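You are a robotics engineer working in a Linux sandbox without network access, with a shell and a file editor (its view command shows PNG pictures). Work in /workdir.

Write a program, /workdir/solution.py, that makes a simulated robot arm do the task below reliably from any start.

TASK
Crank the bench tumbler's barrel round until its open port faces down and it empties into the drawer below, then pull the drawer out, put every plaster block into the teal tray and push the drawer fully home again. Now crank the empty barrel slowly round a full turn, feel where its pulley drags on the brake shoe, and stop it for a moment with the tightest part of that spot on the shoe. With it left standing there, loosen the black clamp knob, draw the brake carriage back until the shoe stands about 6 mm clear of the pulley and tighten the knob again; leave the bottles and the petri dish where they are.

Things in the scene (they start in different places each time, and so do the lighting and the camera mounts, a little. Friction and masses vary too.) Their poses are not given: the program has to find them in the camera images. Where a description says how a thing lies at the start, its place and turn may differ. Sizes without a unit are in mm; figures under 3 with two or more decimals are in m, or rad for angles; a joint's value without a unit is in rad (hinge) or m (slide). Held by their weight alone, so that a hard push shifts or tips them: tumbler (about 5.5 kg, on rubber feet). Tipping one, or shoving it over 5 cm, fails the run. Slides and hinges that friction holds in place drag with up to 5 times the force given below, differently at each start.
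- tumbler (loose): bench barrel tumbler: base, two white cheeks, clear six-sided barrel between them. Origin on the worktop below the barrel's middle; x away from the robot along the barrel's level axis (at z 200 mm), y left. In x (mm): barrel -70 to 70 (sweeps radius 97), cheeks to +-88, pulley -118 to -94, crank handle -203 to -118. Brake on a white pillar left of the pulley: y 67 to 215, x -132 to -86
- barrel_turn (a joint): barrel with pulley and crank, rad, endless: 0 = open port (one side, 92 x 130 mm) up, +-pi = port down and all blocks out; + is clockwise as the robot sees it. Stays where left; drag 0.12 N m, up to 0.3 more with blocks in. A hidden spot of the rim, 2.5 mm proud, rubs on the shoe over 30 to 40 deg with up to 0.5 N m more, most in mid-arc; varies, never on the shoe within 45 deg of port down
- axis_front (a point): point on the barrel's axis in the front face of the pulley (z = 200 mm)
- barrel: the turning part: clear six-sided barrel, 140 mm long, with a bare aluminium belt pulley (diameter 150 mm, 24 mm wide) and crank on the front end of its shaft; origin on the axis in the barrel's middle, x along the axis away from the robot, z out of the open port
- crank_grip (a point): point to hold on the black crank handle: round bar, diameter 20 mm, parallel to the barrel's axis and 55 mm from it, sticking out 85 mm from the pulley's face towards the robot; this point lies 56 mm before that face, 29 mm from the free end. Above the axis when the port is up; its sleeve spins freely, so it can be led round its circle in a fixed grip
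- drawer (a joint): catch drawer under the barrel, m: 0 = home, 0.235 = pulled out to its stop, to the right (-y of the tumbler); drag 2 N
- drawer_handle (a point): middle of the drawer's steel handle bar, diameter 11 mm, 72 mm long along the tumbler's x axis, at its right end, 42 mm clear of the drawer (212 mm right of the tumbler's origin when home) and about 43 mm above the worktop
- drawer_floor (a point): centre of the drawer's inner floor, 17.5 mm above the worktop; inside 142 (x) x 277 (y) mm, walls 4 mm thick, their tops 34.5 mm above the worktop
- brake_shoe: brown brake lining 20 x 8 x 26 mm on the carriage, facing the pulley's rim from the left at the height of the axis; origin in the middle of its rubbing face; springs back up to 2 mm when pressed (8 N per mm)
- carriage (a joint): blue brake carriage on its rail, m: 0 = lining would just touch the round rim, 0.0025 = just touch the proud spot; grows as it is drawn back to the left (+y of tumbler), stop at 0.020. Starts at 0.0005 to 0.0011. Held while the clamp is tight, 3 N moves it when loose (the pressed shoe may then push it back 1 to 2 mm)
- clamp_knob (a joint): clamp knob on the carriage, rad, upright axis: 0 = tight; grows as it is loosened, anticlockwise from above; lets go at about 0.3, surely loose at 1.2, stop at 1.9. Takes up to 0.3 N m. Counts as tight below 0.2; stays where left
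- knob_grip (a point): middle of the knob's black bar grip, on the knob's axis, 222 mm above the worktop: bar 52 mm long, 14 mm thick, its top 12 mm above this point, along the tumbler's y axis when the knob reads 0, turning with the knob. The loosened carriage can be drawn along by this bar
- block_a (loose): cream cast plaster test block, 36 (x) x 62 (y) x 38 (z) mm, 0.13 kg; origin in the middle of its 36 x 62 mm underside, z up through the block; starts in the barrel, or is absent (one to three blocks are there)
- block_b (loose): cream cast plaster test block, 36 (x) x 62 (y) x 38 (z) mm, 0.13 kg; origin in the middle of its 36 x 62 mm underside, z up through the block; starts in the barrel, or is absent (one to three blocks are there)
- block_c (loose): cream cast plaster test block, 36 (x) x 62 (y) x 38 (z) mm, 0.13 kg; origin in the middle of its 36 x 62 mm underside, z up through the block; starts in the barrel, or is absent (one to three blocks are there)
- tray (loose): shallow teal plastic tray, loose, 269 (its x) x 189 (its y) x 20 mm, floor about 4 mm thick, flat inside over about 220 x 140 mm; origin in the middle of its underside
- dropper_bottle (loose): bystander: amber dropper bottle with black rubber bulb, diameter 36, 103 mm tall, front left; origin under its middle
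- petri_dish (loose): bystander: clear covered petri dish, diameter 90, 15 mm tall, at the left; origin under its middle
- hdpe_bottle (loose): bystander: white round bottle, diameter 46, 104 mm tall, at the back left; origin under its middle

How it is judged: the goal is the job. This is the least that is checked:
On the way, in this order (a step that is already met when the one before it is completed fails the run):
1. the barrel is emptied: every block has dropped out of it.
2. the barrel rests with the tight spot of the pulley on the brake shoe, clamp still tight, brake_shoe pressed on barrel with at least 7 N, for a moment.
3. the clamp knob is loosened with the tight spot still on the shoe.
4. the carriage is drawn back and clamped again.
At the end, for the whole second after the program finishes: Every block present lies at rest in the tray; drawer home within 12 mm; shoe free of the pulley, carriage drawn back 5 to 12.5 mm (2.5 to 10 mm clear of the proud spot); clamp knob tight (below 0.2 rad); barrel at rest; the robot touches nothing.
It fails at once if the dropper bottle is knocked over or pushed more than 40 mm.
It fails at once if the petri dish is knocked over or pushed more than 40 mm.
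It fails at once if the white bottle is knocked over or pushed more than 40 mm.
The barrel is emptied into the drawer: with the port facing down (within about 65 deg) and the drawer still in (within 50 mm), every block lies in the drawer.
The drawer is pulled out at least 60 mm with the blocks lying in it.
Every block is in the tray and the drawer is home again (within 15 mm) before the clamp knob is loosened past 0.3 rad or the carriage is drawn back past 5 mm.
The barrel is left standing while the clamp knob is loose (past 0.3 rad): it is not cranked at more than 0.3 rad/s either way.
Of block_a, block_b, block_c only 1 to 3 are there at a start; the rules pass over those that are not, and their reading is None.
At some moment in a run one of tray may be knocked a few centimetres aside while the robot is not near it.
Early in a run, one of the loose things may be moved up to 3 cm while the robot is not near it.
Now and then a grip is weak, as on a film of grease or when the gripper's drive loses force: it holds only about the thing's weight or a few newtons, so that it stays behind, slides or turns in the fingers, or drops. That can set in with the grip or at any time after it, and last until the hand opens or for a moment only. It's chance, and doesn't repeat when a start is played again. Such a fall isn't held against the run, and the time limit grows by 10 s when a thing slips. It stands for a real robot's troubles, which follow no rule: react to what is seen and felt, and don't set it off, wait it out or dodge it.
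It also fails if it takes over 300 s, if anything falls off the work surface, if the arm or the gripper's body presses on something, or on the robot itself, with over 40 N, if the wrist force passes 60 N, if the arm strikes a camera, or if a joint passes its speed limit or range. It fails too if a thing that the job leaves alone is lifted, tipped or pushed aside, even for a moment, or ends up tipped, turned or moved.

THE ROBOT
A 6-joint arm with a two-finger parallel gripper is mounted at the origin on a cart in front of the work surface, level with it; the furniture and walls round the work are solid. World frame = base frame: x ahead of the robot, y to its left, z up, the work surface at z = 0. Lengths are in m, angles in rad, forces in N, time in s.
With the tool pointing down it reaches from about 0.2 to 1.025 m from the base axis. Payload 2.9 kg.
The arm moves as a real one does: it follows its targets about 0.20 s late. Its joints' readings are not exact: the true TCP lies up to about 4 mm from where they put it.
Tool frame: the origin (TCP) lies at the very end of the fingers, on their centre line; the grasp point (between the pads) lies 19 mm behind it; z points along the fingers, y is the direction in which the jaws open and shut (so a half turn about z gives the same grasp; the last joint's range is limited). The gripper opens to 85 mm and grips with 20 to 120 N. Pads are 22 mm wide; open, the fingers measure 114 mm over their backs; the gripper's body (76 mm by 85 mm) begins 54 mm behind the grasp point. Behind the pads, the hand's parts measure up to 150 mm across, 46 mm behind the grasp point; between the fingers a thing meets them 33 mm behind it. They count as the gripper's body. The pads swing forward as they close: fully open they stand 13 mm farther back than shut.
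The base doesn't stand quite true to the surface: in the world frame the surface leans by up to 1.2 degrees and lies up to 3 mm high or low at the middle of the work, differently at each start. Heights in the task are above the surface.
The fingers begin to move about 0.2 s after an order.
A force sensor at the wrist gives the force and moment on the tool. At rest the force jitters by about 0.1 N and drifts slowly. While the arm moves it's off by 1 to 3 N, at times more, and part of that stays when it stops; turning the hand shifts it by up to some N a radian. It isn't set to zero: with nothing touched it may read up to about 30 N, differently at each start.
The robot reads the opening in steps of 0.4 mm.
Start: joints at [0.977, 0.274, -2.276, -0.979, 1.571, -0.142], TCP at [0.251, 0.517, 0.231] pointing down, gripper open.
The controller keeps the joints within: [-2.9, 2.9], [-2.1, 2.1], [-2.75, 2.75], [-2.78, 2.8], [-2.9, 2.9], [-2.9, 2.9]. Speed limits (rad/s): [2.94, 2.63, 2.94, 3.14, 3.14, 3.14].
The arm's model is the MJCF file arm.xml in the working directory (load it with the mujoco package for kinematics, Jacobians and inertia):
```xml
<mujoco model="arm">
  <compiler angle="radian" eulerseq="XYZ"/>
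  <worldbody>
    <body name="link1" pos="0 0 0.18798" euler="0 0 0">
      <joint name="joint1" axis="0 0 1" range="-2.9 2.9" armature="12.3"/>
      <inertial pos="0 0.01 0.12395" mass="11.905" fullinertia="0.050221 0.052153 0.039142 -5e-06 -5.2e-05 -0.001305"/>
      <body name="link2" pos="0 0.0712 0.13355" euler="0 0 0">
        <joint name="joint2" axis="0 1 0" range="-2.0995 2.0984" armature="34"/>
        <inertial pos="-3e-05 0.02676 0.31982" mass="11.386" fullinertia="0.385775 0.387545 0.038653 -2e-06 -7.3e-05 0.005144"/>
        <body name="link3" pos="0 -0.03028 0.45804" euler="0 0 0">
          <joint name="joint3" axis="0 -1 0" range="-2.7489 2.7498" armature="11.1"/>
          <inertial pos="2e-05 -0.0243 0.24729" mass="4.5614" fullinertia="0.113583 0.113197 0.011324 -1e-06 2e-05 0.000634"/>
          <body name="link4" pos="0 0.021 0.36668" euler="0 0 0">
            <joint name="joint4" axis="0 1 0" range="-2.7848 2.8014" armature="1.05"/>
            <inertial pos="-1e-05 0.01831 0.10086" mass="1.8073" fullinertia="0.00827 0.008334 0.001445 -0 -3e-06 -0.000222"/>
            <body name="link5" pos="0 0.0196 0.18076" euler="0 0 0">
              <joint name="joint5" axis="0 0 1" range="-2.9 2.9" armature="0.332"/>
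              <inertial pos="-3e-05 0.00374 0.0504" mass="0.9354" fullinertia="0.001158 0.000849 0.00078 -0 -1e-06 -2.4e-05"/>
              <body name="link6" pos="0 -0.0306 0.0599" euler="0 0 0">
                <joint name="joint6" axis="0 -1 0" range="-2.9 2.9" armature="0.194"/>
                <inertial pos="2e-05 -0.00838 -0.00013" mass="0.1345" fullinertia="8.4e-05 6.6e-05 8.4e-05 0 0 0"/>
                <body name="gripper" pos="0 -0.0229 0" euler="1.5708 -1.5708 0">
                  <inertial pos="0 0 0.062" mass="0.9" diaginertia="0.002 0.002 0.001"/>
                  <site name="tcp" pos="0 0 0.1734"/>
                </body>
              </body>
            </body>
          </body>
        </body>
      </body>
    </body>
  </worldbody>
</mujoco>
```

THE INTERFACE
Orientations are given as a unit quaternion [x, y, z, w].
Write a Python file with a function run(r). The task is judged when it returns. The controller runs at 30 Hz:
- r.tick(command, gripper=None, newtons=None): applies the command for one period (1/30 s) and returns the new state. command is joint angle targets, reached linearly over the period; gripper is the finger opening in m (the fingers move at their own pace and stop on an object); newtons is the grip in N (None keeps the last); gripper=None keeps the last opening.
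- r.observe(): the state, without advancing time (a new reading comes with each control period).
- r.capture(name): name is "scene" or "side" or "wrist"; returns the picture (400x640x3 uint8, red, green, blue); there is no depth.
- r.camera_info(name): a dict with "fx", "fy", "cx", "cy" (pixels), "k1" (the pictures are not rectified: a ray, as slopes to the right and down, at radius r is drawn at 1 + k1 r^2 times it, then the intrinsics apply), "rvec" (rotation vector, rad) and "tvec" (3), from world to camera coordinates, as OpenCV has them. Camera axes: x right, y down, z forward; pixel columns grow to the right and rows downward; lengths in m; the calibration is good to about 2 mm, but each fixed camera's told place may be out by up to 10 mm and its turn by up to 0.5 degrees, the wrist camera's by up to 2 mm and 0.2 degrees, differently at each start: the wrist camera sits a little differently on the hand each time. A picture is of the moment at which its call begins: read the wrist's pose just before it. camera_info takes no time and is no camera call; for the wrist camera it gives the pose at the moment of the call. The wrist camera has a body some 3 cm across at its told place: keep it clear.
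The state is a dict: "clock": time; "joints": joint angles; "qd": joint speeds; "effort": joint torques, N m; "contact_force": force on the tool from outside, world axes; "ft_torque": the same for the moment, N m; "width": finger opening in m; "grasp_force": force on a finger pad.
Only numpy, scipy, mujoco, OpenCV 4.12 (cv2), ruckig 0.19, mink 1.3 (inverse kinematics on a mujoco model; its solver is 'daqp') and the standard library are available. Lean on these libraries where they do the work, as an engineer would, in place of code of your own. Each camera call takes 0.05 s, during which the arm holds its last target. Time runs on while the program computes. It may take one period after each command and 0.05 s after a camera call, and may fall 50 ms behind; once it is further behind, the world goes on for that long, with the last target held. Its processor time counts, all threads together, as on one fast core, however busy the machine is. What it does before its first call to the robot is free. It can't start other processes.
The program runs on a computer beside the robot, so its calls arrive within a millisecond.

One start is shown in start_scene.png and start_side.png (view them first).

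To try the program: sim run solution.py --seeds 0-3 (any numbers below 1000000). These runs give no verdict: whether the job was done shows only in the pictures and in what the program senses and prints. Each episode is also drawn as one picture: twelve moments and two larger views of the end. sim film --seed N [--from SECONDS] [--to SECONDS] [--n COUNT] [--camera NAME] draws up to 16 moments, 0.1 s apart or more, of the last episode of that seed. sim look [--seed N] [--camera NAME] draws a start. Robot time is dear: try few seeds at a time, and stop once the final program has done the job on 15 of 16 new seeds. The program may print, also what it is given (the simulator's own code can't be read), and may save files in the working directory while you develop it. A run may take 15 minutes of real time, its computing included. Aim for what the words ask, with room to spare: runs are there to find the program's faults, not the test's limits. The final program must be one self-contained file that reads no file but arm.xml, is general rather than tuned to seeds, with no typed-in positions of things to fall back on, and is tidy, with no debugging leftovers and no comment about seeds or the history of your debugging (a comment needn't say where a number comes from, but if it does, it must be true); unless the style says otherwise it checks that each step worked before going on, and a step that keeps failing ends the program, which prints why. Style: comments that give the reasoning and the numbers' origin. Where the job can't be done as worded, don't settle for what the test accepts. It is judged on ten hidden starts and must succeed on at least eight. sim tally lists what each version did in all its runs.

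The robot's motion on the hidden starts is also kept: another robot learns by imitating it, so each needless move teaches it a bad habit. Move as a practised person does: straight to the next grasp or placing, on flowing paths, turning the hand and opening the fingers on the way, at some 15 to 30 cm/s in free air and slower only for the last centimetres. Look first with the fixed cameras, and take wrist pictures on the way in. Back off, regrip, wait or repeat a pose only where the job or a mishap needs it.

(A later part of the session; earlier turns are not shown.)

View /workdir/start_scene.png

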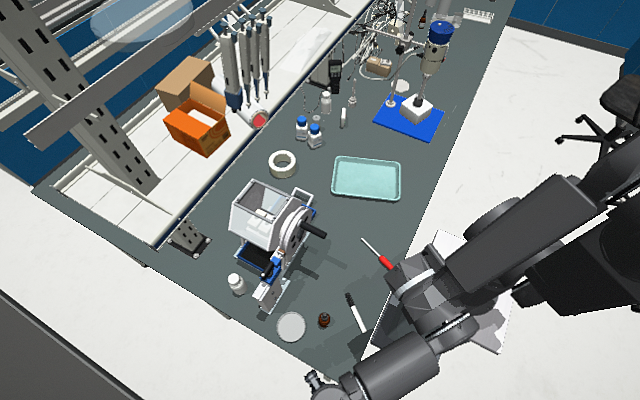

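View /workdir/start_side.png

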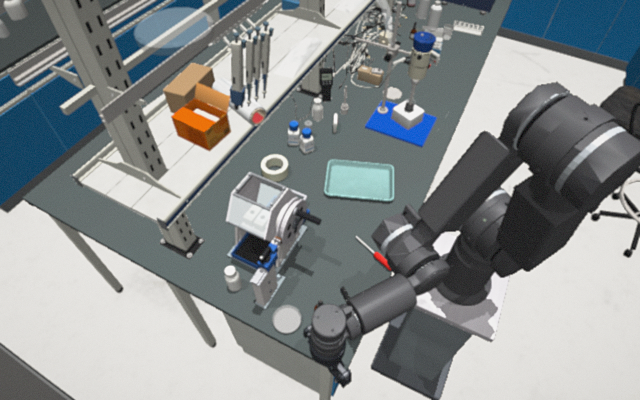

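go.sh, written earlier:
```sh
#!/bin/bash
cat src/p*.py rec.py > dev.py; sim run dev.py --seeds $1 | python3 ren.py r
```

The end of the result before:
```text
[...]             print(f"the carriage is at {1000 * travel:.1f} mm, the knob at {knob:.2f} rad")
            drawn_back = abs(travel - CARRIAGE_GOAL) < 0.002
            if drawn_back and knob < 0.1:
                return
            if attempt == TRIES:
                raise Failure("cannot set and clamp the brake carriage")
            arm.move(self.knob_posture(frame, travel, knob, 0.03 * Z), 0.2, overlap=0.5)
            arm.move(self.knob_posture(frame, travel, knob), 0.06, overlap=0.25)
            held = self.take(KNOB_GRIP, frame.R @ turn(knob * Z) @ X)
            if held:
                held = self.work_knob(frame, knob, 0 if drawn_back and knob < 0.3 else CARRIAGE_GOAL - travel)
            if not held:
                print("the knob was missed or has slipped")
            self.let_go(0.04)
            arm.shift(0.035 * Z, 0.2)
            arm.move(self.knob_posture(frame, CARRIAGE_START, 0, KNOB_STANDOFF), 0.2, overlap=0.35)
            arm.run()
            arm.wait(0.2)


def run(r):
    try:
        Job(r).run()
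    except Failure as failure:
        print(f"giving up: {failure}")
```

```bash
cd /workdir && sed -n 1,330p solution.py
```

```bash
cd /workdir && cat ed.py go.sh; grep -n "30 mm to either side" -A14 solution.py; ls
```

```text
"""Empty the bench tumbler into its drawer, move the blocks to the tray and set the brake shoe clear.

Every thing is found by fitting its known outline to the pictures: roughly with the fixed cameras, then
finely with the wrist camera on the way in.  The wrist camera shares the arm's joint errors, so a thing
is always measured again in the posture that will grip it.  Whenever the hand holds a part of the
tumbler it gives way to the forces across that part's path.
"""
import collections
import copy
import functools
import itertools
import time

import cv2
import mink
import mujoco
import numpy as np
import ruckig
from scipy.ndimage import gaussian_filter1d
from scipy.spatial.transform import Rotation

cv2.setNumThreads(1)  # the time of all threads is charged, so more threads gain nothing

DT = 1 / 30
X, Y, Z = np.eye(3)


class Failure(Exception):
    """A step that cannot be made to work; the text says why."""


# ---------------------------------------------------------------------------------------------- geometry

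def turn(rotvec):
    return cv2.Rodrigues(np.asarray(rotvec, float))[0]


def wrap(angle):
    return (angle + np.pi) % (2 * np.pi) - np.pi


def unit(v):
    return v / np.linalg.norm(v)


def box(xs, ys, zs):
    """Corners of a box whose extents are given in mm."""
    return np.array(list(itertools.product(xs, ys, zs))) / 1000


def disc(centre, radius, normal, n=16):
    """Corners of a polygon that stands for a circle, in mm, square to one of the axes."""
    a = np.arange(n)[:, None] * 2 * np.pi / n
    ring = np.cos(a) * np.roll(normal, 1) + np.sin(a) * np.roll(normal, 2)
    return (np.array(centre) + radius * ring) / 1000


class Frame:
    """A rigid placing, from the six numbers x, y, z, lean about x, lean about y, yaw."""

    def __init__(self, p):
        self.p = np.array(p[:6], float)
        self.origin = self.p[:3]
        self.R = turn([p[3], p[4], 0]) @ turn(p[5] * Z)

    def __call__(self, points):
        return np.asarray(points) @ self.R.T + self.origin

    def local(self, points):
        return (np.asarray(points) - self.origin) @ self.R


# ------------------------------------------------------------------------------------------------ vision

def plaster(r, g, b):
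    """Bright and not cool in colour, scaled so that the bench and the drawer's floor read about 60.

    Those fill most of a picture and so set the scale.  The cue is capped to hide the shadows on a block.
    """
    cue = r - 3 * np.maximum(g - r, 0) - 2 * np.maximum(b - r, 0)
    return np.clip(cue * 60 / max(np.percentile(cue[:260:4, ::4], 60), 35), 60, 140).astype(np.float32)


# Colour cues, each high on the parts it is named for.
CUES = {
    "bright": lambda r, g, b: (r + g + b) / 3,
    "dark": lambda r, g, b: -(r + g + b) / 3,
    "blue": lambda r, g, b: b - (r + g) / 2,
    "teal": lambda r, g, b: 250 * (g - r - np.maximum(b - g, 0)) / (g + 50),  # much the same in light and shade
    "plaster": plaster,
}
# The levels at which a cue says "surely not" and "surely".
CUE_LEVELS = {"blue": (15, 45), "dark": (-75, -45), "bright": (95, 135), "teal": (21, 29)}


class View:
    """A picture with its camera's calibration."""

    def __init__(self, image, info):
        self.image = image
        self.R, self.t = turn(info["rvec"]), np.asarray(info["tvec"], float)
        self.focal = np.array([info["fx"], info["fy"]])
        self.centre = np.array([info["cx"], info["cy"]])
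        self.k1 = info["k1"]
        self.clear = np.ones(image.shape[:2], np.float32)  # 0 where the hand hides the scene
        self.hand = self.velocity = None  # for a wrist picture: the TCP's position and orientation, its velocity
        self.cues, self.masks = {}, {}

    def cue(self, name):
        if name not in self.cues:
            self.cues[name] = CUES[name](*cv2.split(self.image.astype(np.float32)))
        return self.cues[name]

    def project(self, points):
        c = points @ self.R.T + self.t
        s = np.clip(c[..., :2] / np.maximum(c[..., 2:], 1e-3), -2, 2)
        return s * (1 + self.k1 * (s * s).sum(-1, keepdims=True)) * self.focal + self.centre


def sample(image, pixels):
    """An image's values at an n x m x 2 array of pixels; 0 outside it."""
    return cv2.remap(image, pixels.astype(np.float32), None, cv2.INTER_LINEAR)


def vote(view, cue, blur):
    """Per pixel, 0.5 where the cue surely holds and -0.5 where it surely does not; what is hidden abstains."""
    no, yes = CUE_LEVELS[cue]
    return (cv2.GaussianBlur(np.clip((view.cue(cue) - no) / (yes - no), 0, 1), (0, 0), blur) - 0.5) * view.clear


def search(views, marks, around, xs, ys, yaws, blur, pace=lambda: None):
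    """The frame, among these shifts and turns of `around`, that puts the most marks on their colours.

    marks maps cues to spots in the frame, in mm.  Returns the frame and the share of the marks that agree.
    """
    shifts = np.array(list(itertools.product(xs, ys, [0])))
    frames = [Frame(np.r_[around.p[:5], around.p[5] + yaw]) for yaw in yaws]
    score = np.zeros((len(frames), len(shifts)))
    for view, (cue, spots) in itertools.product(views, marks.items()):
        votes = vote(view, cue, blur)
        for i, frame in enumerate(frames):
            score[i] += sample(votes, view.project(frame(np.array(spots) / 1000) + shifts[:, None])).mean(axis=1)
            pace()
    i, j = np.unravel_index(score.argmax(), score.shape)
    return Frame(frames[i].p + np.r_[shifts[j], 0, 0, 0]), 0.5 + score.max() / (len(views) * len(marks))


def find_edges(view, cue, corners, reach):
    """Walk round the convex outline of projected corners and look across it for the cue's outward drop.

    Returns for each station in sight its two corners, its place between them, the outward normal, how
    far out the edge lies, and how wide it is (0 if there is none).
    """
    a = cv2.convexHull(corners.astype(np.float32), returnPoints=False)[:, 0]
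    b = np.roll(a, -1)
    side = corners[b] - corners[a]
    length = np.linalg.norm(side, axis=1) + 1e-9
    ends = np.cumsum(length)
    along = np.linspace(0, ends[-1], int(np.clip(ends[-1] / 4, 12, 150)), endpoint=False) + 0.5
    k = np.minimum(np.searchsorted(ends, along), len(a) - 1)
    share = 1 - (ends[k] - along) / length[k]
    normal = side[k, ::-1] * [1, -1] / length[k, None]
    station = corners[a[k]] + share[:, None] * side[k]
    steps = np.arange(-reach - 5, reach + 6)
    line = station[:, None] + steps[:, None] * normal[:, None]
    drop = -gaussian_filter1d(sample(view.cue(cue), line), 0.8, order=1)
    # Of two like edges the nearer is the likelier.
    best = np.argmax(drop * (np.abs(steps) <= reach) / (1 + (steps / reach) ** 2), axis=1)[:, None]
    # A picture taken on the move smears an edge over up to 10 pixels, so the middle of the whole slope is taken.
    rise = drop - np.take_along_axis(drop, best, 1) / 2
    stretch = np.cumsum(rise <= 0, axis=1)
    slope = (rise > 0) & (stretch == np.take_along_axis(stretch, best, 1))
    offset = (rise * slope) @ steps / np.maximum((rise * slope).sum(axis=1), 1e-6)
    found = ((drop * slope).sum(axis=1) > 10) & (np.abs(offset) < reach + 1)  # 10 grey levels: well above the noise
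    keep = sample(view.clear, line[:, 3:-3]).min(axis=1) > 0.99
    return tuple(v[keep] for v in (a[k], b[k], share, normal, offset, found * slope.sum(axis=1)))


def fit_outlines(views, model, start, spread, reaches=(8, 5, 3, 2), pace=lambda: None):
    """Adjust a model's parameters until its outlines lie on the pictures' edges.

    model(parameters) lists convex parts as (cue, corners in the world).  spread says how far each
    parameter may be from its start (0 holds it); reaches are the search lengths of the rounds, in pixels.
    Returns the parameters and, for each part, the share of its outline in sight that met an edge.
    """
    start, spread = np.array(start, float), np.array(spread, float)
    free = np.flatnonzero(spread)
    x = start.copy()
    for reach in reaches:
        parts = model(x)
        nudged = [x + 1e-4 * (np.arange(len(x)) == i) for i in free]
        corners = np.array([np.vstack([c for _, c in p]) for p in [parts, *map(model, nudged)]])
        first = np.cumsum([0] + [len(c) for _, c in parts])
        rows, misses = [], []
        met, tried = np.zeros((2, len(parts)))
        for view in views:
            pixels = view.project(corners)
            slope = (pixels[1:] - pixels[0]) / 1e-4 * spread[free, None, None]
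            for i, (cue, _) in enumerate(parts):
                a, b, share, normal, offset, width = find_edges(view, cue, pixels[0, first[i]:first[i + 1]], reach)
                found = width > 0
                moved = slope[:, first[i] + a] * (1 - share[:, None]) + slope[:, first[i] + b] * share[:, None]
                rows.append((moved * normal).sum(-1).T[found])
                misses.append(offset[found])
                met[i] += np.sum(found & (np.abs(offset) < 1 + 0.3 * width))
                tried[i] += len(found)
            pace()
        # One Gauss-Newton step, reweighted so that the edges of other things drop out.
        J, miss = np.vstack(rows), np.concatenate(misses)
        drift = (x - start)[free] / spread[free]
        step = np.zeros(len(free))
        for scale in (reach, reach / 2, reach / 3, reach / 4):
            weighted = J.T / (1 + ((miss - J @ step) / scale) ** 2) ** 2
            step = np.linalg.solve(weighted @ J + np.eye(len(free)), weighted @ miss - drift)
        x[free] += step * spread[free]
    return x, met / np.maximum(tried, 1)


# ----------------------------------------------------------------------------------------------- tumbler
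# Sizes are in the tumbler's frame.  Those the task does not give were measured in wrist pictures.

CRANK_RADIUS = 0.055
CRANK_AXIS = np.array([-0.178, 0, 0.200])  # 4 mm outside the given grip point: the free end clears the palm
DRAWER_TRAVEL = 0.235
DRAWER_HANDLE = np.array([0, -0.212, 0.043])
DRAWER_FLOOR_Z, DRAWER_RIM_Z = 0.0175, 0.0345
CARRIAGE_START = 0.0008
KNOB = np.array([-0.106, 0.150, 0.222])  # with the carriage at 0

# Spots of sure colour (mm), enough to tell the tumbler from the clutter in a picture.
TUMBLER_MARKS = {
    "blue": [(-122, y, 190) for y in (125, 140, 155, 168)] + [(-110, 113, 213), (-116, 113, 200)]
    + [(x, 116, 32) for x in (-30, 0, 30, 60)] + [(-75, y, 26) for y in (-150, -110, 105)],
    "dark": [(-106, y, 228) for y in (132, 145, 158)] + [(x, 0, 255) for x in (-140, -165, -190)]
    + [(0, 95, 18), (40, 95, 18), (0, -130, 18)],
    "bright": [(-106, 190, 176), (-106, 208, 176), (-122, 155, 80), (-122, 200, 80), (-122, 176, 140),
               (-118, 62, 215), (-118, -62, 215), (-88, 0, 50)] + [(x, 73, 242) for x in (-45, 0, 45)],
}


def spoke(angle):
    """Direction from the barrel's axis to the crank handle."""
    return np.array([0, -np.sin(angle), np.cos(angle)])


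DRAWER_OUTLINE = box((-75, 75), (-167, 118), (12.5, 34.5))


def carriage_outlines(travel):
    return [box((-123, -89), (117, 171), (166, 195)) + travel * Y,
            box((-117, -95), (103, 123), (184, 213.5)) + travel * Y]


def pulley_outlines(angle):
    """The five dark holes in the pulley's face, and last the crank handle, which stands on the sixth place."""
    axis = np.array([0, 0, 200])
    holes = [disc(axis - 118 * X + 42 * spoke(angle + k * np.pi / 3), 11, X) for k in range(1, 6)]
    ends = [disc(axis + x * X + 55 * spoke(angle), 9.5, X) for x in (-202, -122)]
    return holes + [np.vstack(ends)]


FRONT_DISCS = [disc((-121, 0, 200), 20.5, X, 24), disc((-122, 176, 50), 5, X), disc((-122, 176, 110), 5, X)]


def front_model(p):
    """The tumbler from the crank's side; p is its frame, then the barrel's turn and the drawer's travel."""
    frame = Frame(p)
    return ([("dark", frame(c)) for c in pulley_outlines(p[6]) + FRONT_DISCS]
            + [("blue", frame(c)) for c in carriage_outlines(CARRIAGE_START) + [DRAWER_OUTLINE - p[7] * Y]])


def search_barrel_turn(view, frame):
    """The barrel's turn, in -pi to pi, that puts the pulley's holes and the handle on the darkest pixels."""
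    angles = np.radians(np.arange(-180, 180, 4))
    spots = [[x * X + 0.2 * Z + CRANK_RADIUS * spoke(a) for x in np.linspace(-0.125, -0.195, 5)]
             + [-0.118 * X + 0.2 * Z + 0.042 * spoke(a + k * np.pi / 3) for k in range(1, 6)] for a in angles]
    grey = np.where(view.clear > 0, view.cue("bright"), np.float32(90))
    darkness = sample(np.maximum(120 - cv2.GaussianBlur(grey, (0, 0), 3), 0), view.project(frame(spots)))
    return angles[darkness.sum(axis=1).argmax()]


def locate_tumbler(views):
    """Search the bench within the arm's reach in the fixed cameras' pictures; good to about 15 mm."""
    rough, _ = search(views, TUMBLER_MARKS, Frame(np.zeros(6)), np.arange(0.35, 0.9, 0.014),
                      np.arange(-0.4, 0.4, 0.014), np.radians(np.arange(-24, 25, 8)), 3)
    near = np.arange(-0.02, 0.021, 0.004)
    frame, share = search(views, TUMBLER_MARKS, rough, near, near, np.radians(np.arange(-8, 9, 2)), 1.2)
    if share < 0.4:
        raise Failure("the fixed cameras do not show the tumbler")
    return frame


def measure_front(view, guess, first, pace):
    """The tumbler's frame, the barrel's turn and the drawer's travel from a wrist picture of the pulley, or None.

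    At first the drawer is home and helps to find the lean; later the lean is known and the drawer may stand out.
    """
    near = np.arange(-0.048, 0.049, 0.004)  # it may have been moved 30 mm since the fixed cameras saw it
    lean, drawer = (0.015, 0) if first else (0.0003, 0.003)
    for seek in (True,) if first else (False, True):
        if seek:
            guess, _ = search([view], TUMBLER_MARKS, guess, near, near, [-0.06, 0, 0.06] if first else [0], 4, pace)
        p, met = fit_outlines([view], front_model, np.r_[guess.p, search_barrel_turn(view, guess), 0],
                              [0.01, 0.01, 0.005, lean, lean, 0.06, 0.15, drawer], (14, 10, 6, 4, 3, 2), pace)
        if np.sum(met[:5] > 0.7) >= 3 and met[5] > 0.45:
            return Frame(p), p[6], p[7]
    return None


# Spots on the top of the drawer's right wall, then of its side walls (mm).
DRAWER_MARKS = {"blue": [(x, -165, 34) for x in (-60, -50, -15, 0, 15, 50, 60)]
                + [(x, y, 34) for x in (-73, 73) for y in (-150, -120)]}


def measure_drawer(view, home, travel, pace):
    """The drawer's frame (the tumbler's, shifted by the travel) from a wrist picture, or None.

    It is sought at the expected travel first, then all along its slide and 30 mm to either side.  Its lean
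    is the tumbler's, which the picture of the drawer's end alone shows less well.
    """
    for wide in (False, True):
        start = Frame(np.r_[home(-travel * Y), home.p[3:]])
        if wide:
            along = travel - np.arange(-0.03, DRAWER_TRAVEL + 0.004, 0.003)
            start, _ = search([view], DRAWER_MARKS, start, np.arange(-0.045, 0.046, 0.003), along, [0], 2, pace)
        p, met = fit_outlines([view], lambda p: [("blue", Frame(p)(DRAWER_OUTLINE))], start.p,
                              [0.005, 0.01, 0.003, 0, 0, 0.01], (14, 9, 5, 3, 2), pace)
        end = Frame(p)(np.array(DRAWER_MARKS["blue"][:7]) / 1000)
        if met[0] > 0.5 and np.median(sample(view.cue("blue"), view.project(end[None]))) > 20:
            return Frame(p)
```

```text
def sub(f,a,b):
    f='src/p%d.py'%f; s=open(f).read(); assert s.count(a)==1,(f,a,s.count(a)); open(f,'w').write(s.replace(a,b))
def between(f,a,b,new):
    f='src/p%d.py'%f; s=open(f).read(); assert s.count(a)==1,(f,a); i=s.index(a); j=s.index(b,i) if b else len(s); open(f,'w').write(s[:i]+new+s[j:])
#!/bin/bash
cat src/p*.py rec.py > dev.py; sim run dev.py --seeds $1 | python3 ren.py r
318:    It is sought at the expected travel first, then all along its slide and 30 mm to either side.  Its lean
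319-    is the tumbler's, which the picture of the drawer's end alone shows less well.
320-    """
321-    for wide in (False, True):
322-        start = Frame(np.r_[home(-travel * Y), home.p[3:]])
323-        if wide:
324-            along = travel - np.arange(-0.03, DRAWER_TRAVEL + 0.004, 0.003)
325-            start, _ = search([view], DRAWER_MARKS, start, np.arange(-0.045, 0.046, 0.003), along, [0], 2, pace)
326-        p, met = fit_outlines([view], lambda p: [("blue", Frame(p)(DRAWER_OUTLINE))], start.p,
327-                              [0.005, 0.01, 0.003, 0, 0, 0.01], (14, 9, 5, 3, 2), pace)
328-        end = Frame(p)(np.array(DRAWER_MARKS["blue"][:7]) / 1000)
329-        if met[0] > 0.5 and np.median(sample(view.cue("blue"), view.project(end[None]))) > 20:
330-            return Frame(p)
331-    return None
332-
a.py
arm.xml
b.py
c.py
cal.py
col.py
d.py
data
dev.py
e.py
ed.py
ex.py
f.py
fake.py
g.py
go.sh
goi.sh
grab.py
idn.py
idn2.py
inj.py
integ.py
job0.py
job1.py
kin.py
lib.py
pics
pl.py
prof.py
rec.py
ren.py
sheet.py
solution.py
src
src_old
start_scene.png
start_side.png
syn.py
t1.py
t2.py
tb.py
v.png
v2.png
v3.png
```

```bash
cd /workdir && python3 -c "
from ed import *
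import glob
for i in range(7):
    if '30 mm to either side' in open('src/p%d.py'%i).read(): sub(i,'30 mm to either side','45 mm to either side')
for i in range(7):
    s=open('src/p%d.py'%i).read()
    print(i, repr(s[:60]), repr(s[-40:]))
" ; cat src/p*.py > solution.py; python3 -m pyflakes solution.py 2>&1 | head; time sim run solution.py --seeds 100-103
```

```text
0 '"""Empty the bench tumbler into its drawer, move the blocks ' 'sarray(points) - self.origin) @ self.R\n\n'
1 '\n# ---------------------------------------------------------' '  return x, met / np.maximum(tried, 1)\n\n'
2 '\n# ---------------------------------------------------------' 'rn Frame(p), p[6], p[7]\n    return None\n'
3 '\n# ---------------------------------------------------------' '[c.block for c in chosen], explained()\n\n'
4 '\n# ---------------------------------------------------------' 'base[:3] += shift\n        return shift\n\n'
5 '\n# ---------------------------------------------------------' 'o free place in the tray within reach")\n'
6 '\n# ---------------------------------------------------------' '\n        print(f"giving up: {failure}")\n'
seed 100: ran (63.23 s, 0.11 s of it while the program computed)
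  peaks (forces smoothed over 0.04 s; joint_speed as a share of its limit): {'wrist_N': 26.34, 'joint_speed': 0.55}
  printed:
    1 block(s) in the drawer
    1 block(s) in the tray
    the drawer is -0.8 mm from home
    the tight spot, at -23 deg, adds 8.9 N; 8.5 N on stopping
    the carriage is at 0.8 mm, the knob at 0.00 rad
    the carriage is at 9.9 mm, the knob at -0.02 rad
    done
seed 101: ran (68.23 s)
  peaks (forces smoothed over 0.04 s; joint_speed as a share of its limit): {'wrist_N': 28.51, 'joint_speed': 0.54}
  printed:
    2 block(s) in the drawer
    2 block(s) in the tray
    the drawer is -1.6 mm from home
    the tight spot, at -98 deg, adds 9.8 N; 9.4 N on stopping
    the carriage is at 0.8 mm, the knob at 0.00 rad
    the carriage is at 8.3 mm, the knob at -0.01 rad
    done
seed 102: ran (68.71 s, 0.19 s of it while the program computed)
  peaks (forces smoothed over 0.04 s; joint_speed as a share of its limit): {'wrist_N': 25.08, 'joint_speed': 0.54}
  printed:
    2 block(s) in the drawer
    2 block(s) in the tray
    the drawer is -1.2 mm from home
    the tight spot, at -94 deg, adds 8.0 N; 8.4 N on stopping
    the carriage is at 0.8 mm, the knob at 0.00 rad
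    the carriage is at 9.5 mm, the knob at -0.02 rad
    done
seed 103: ran (75.62 s, 0.22 s of it while the program computed)
  peaks (forces smoothed over 0.04 s; joint_speed as a share of its limit): {'wrist_N': 24.28, 'joint_speed': 0.54}
  printed:
    2 block(s) in the drawer
    2 block(s) in the tray
    the drawer is -2.8 mm from home
    the tight spot, at 91 deg, adds 10.7 N; 9.8 N on stopping
    the carriage is at 0.8 mm, the knob at 0.00 rad
    the carriage is at 9.3 mm, the knob at -0.02 rad
    done
seed 100 drawn, picture: /workdir/pics/film_49_100.png
seed 101 drawn, picture: /workdir/pics/film_49_101.png
seed 102 drawn, picture: /workdir/pics/film_49_102.png
seed 103 drawn, picture: /workdir/pics/film_49_103.png
4 run

real	2m52.526s
user	0m0.034s
sys	0m0.004s
```

View /workdir/pics/film_49_100.png

View /workdir/pics/film_49_101.png

View /workdir/pics/film_49_102.png

View /workdir/pics/film_49_103.png

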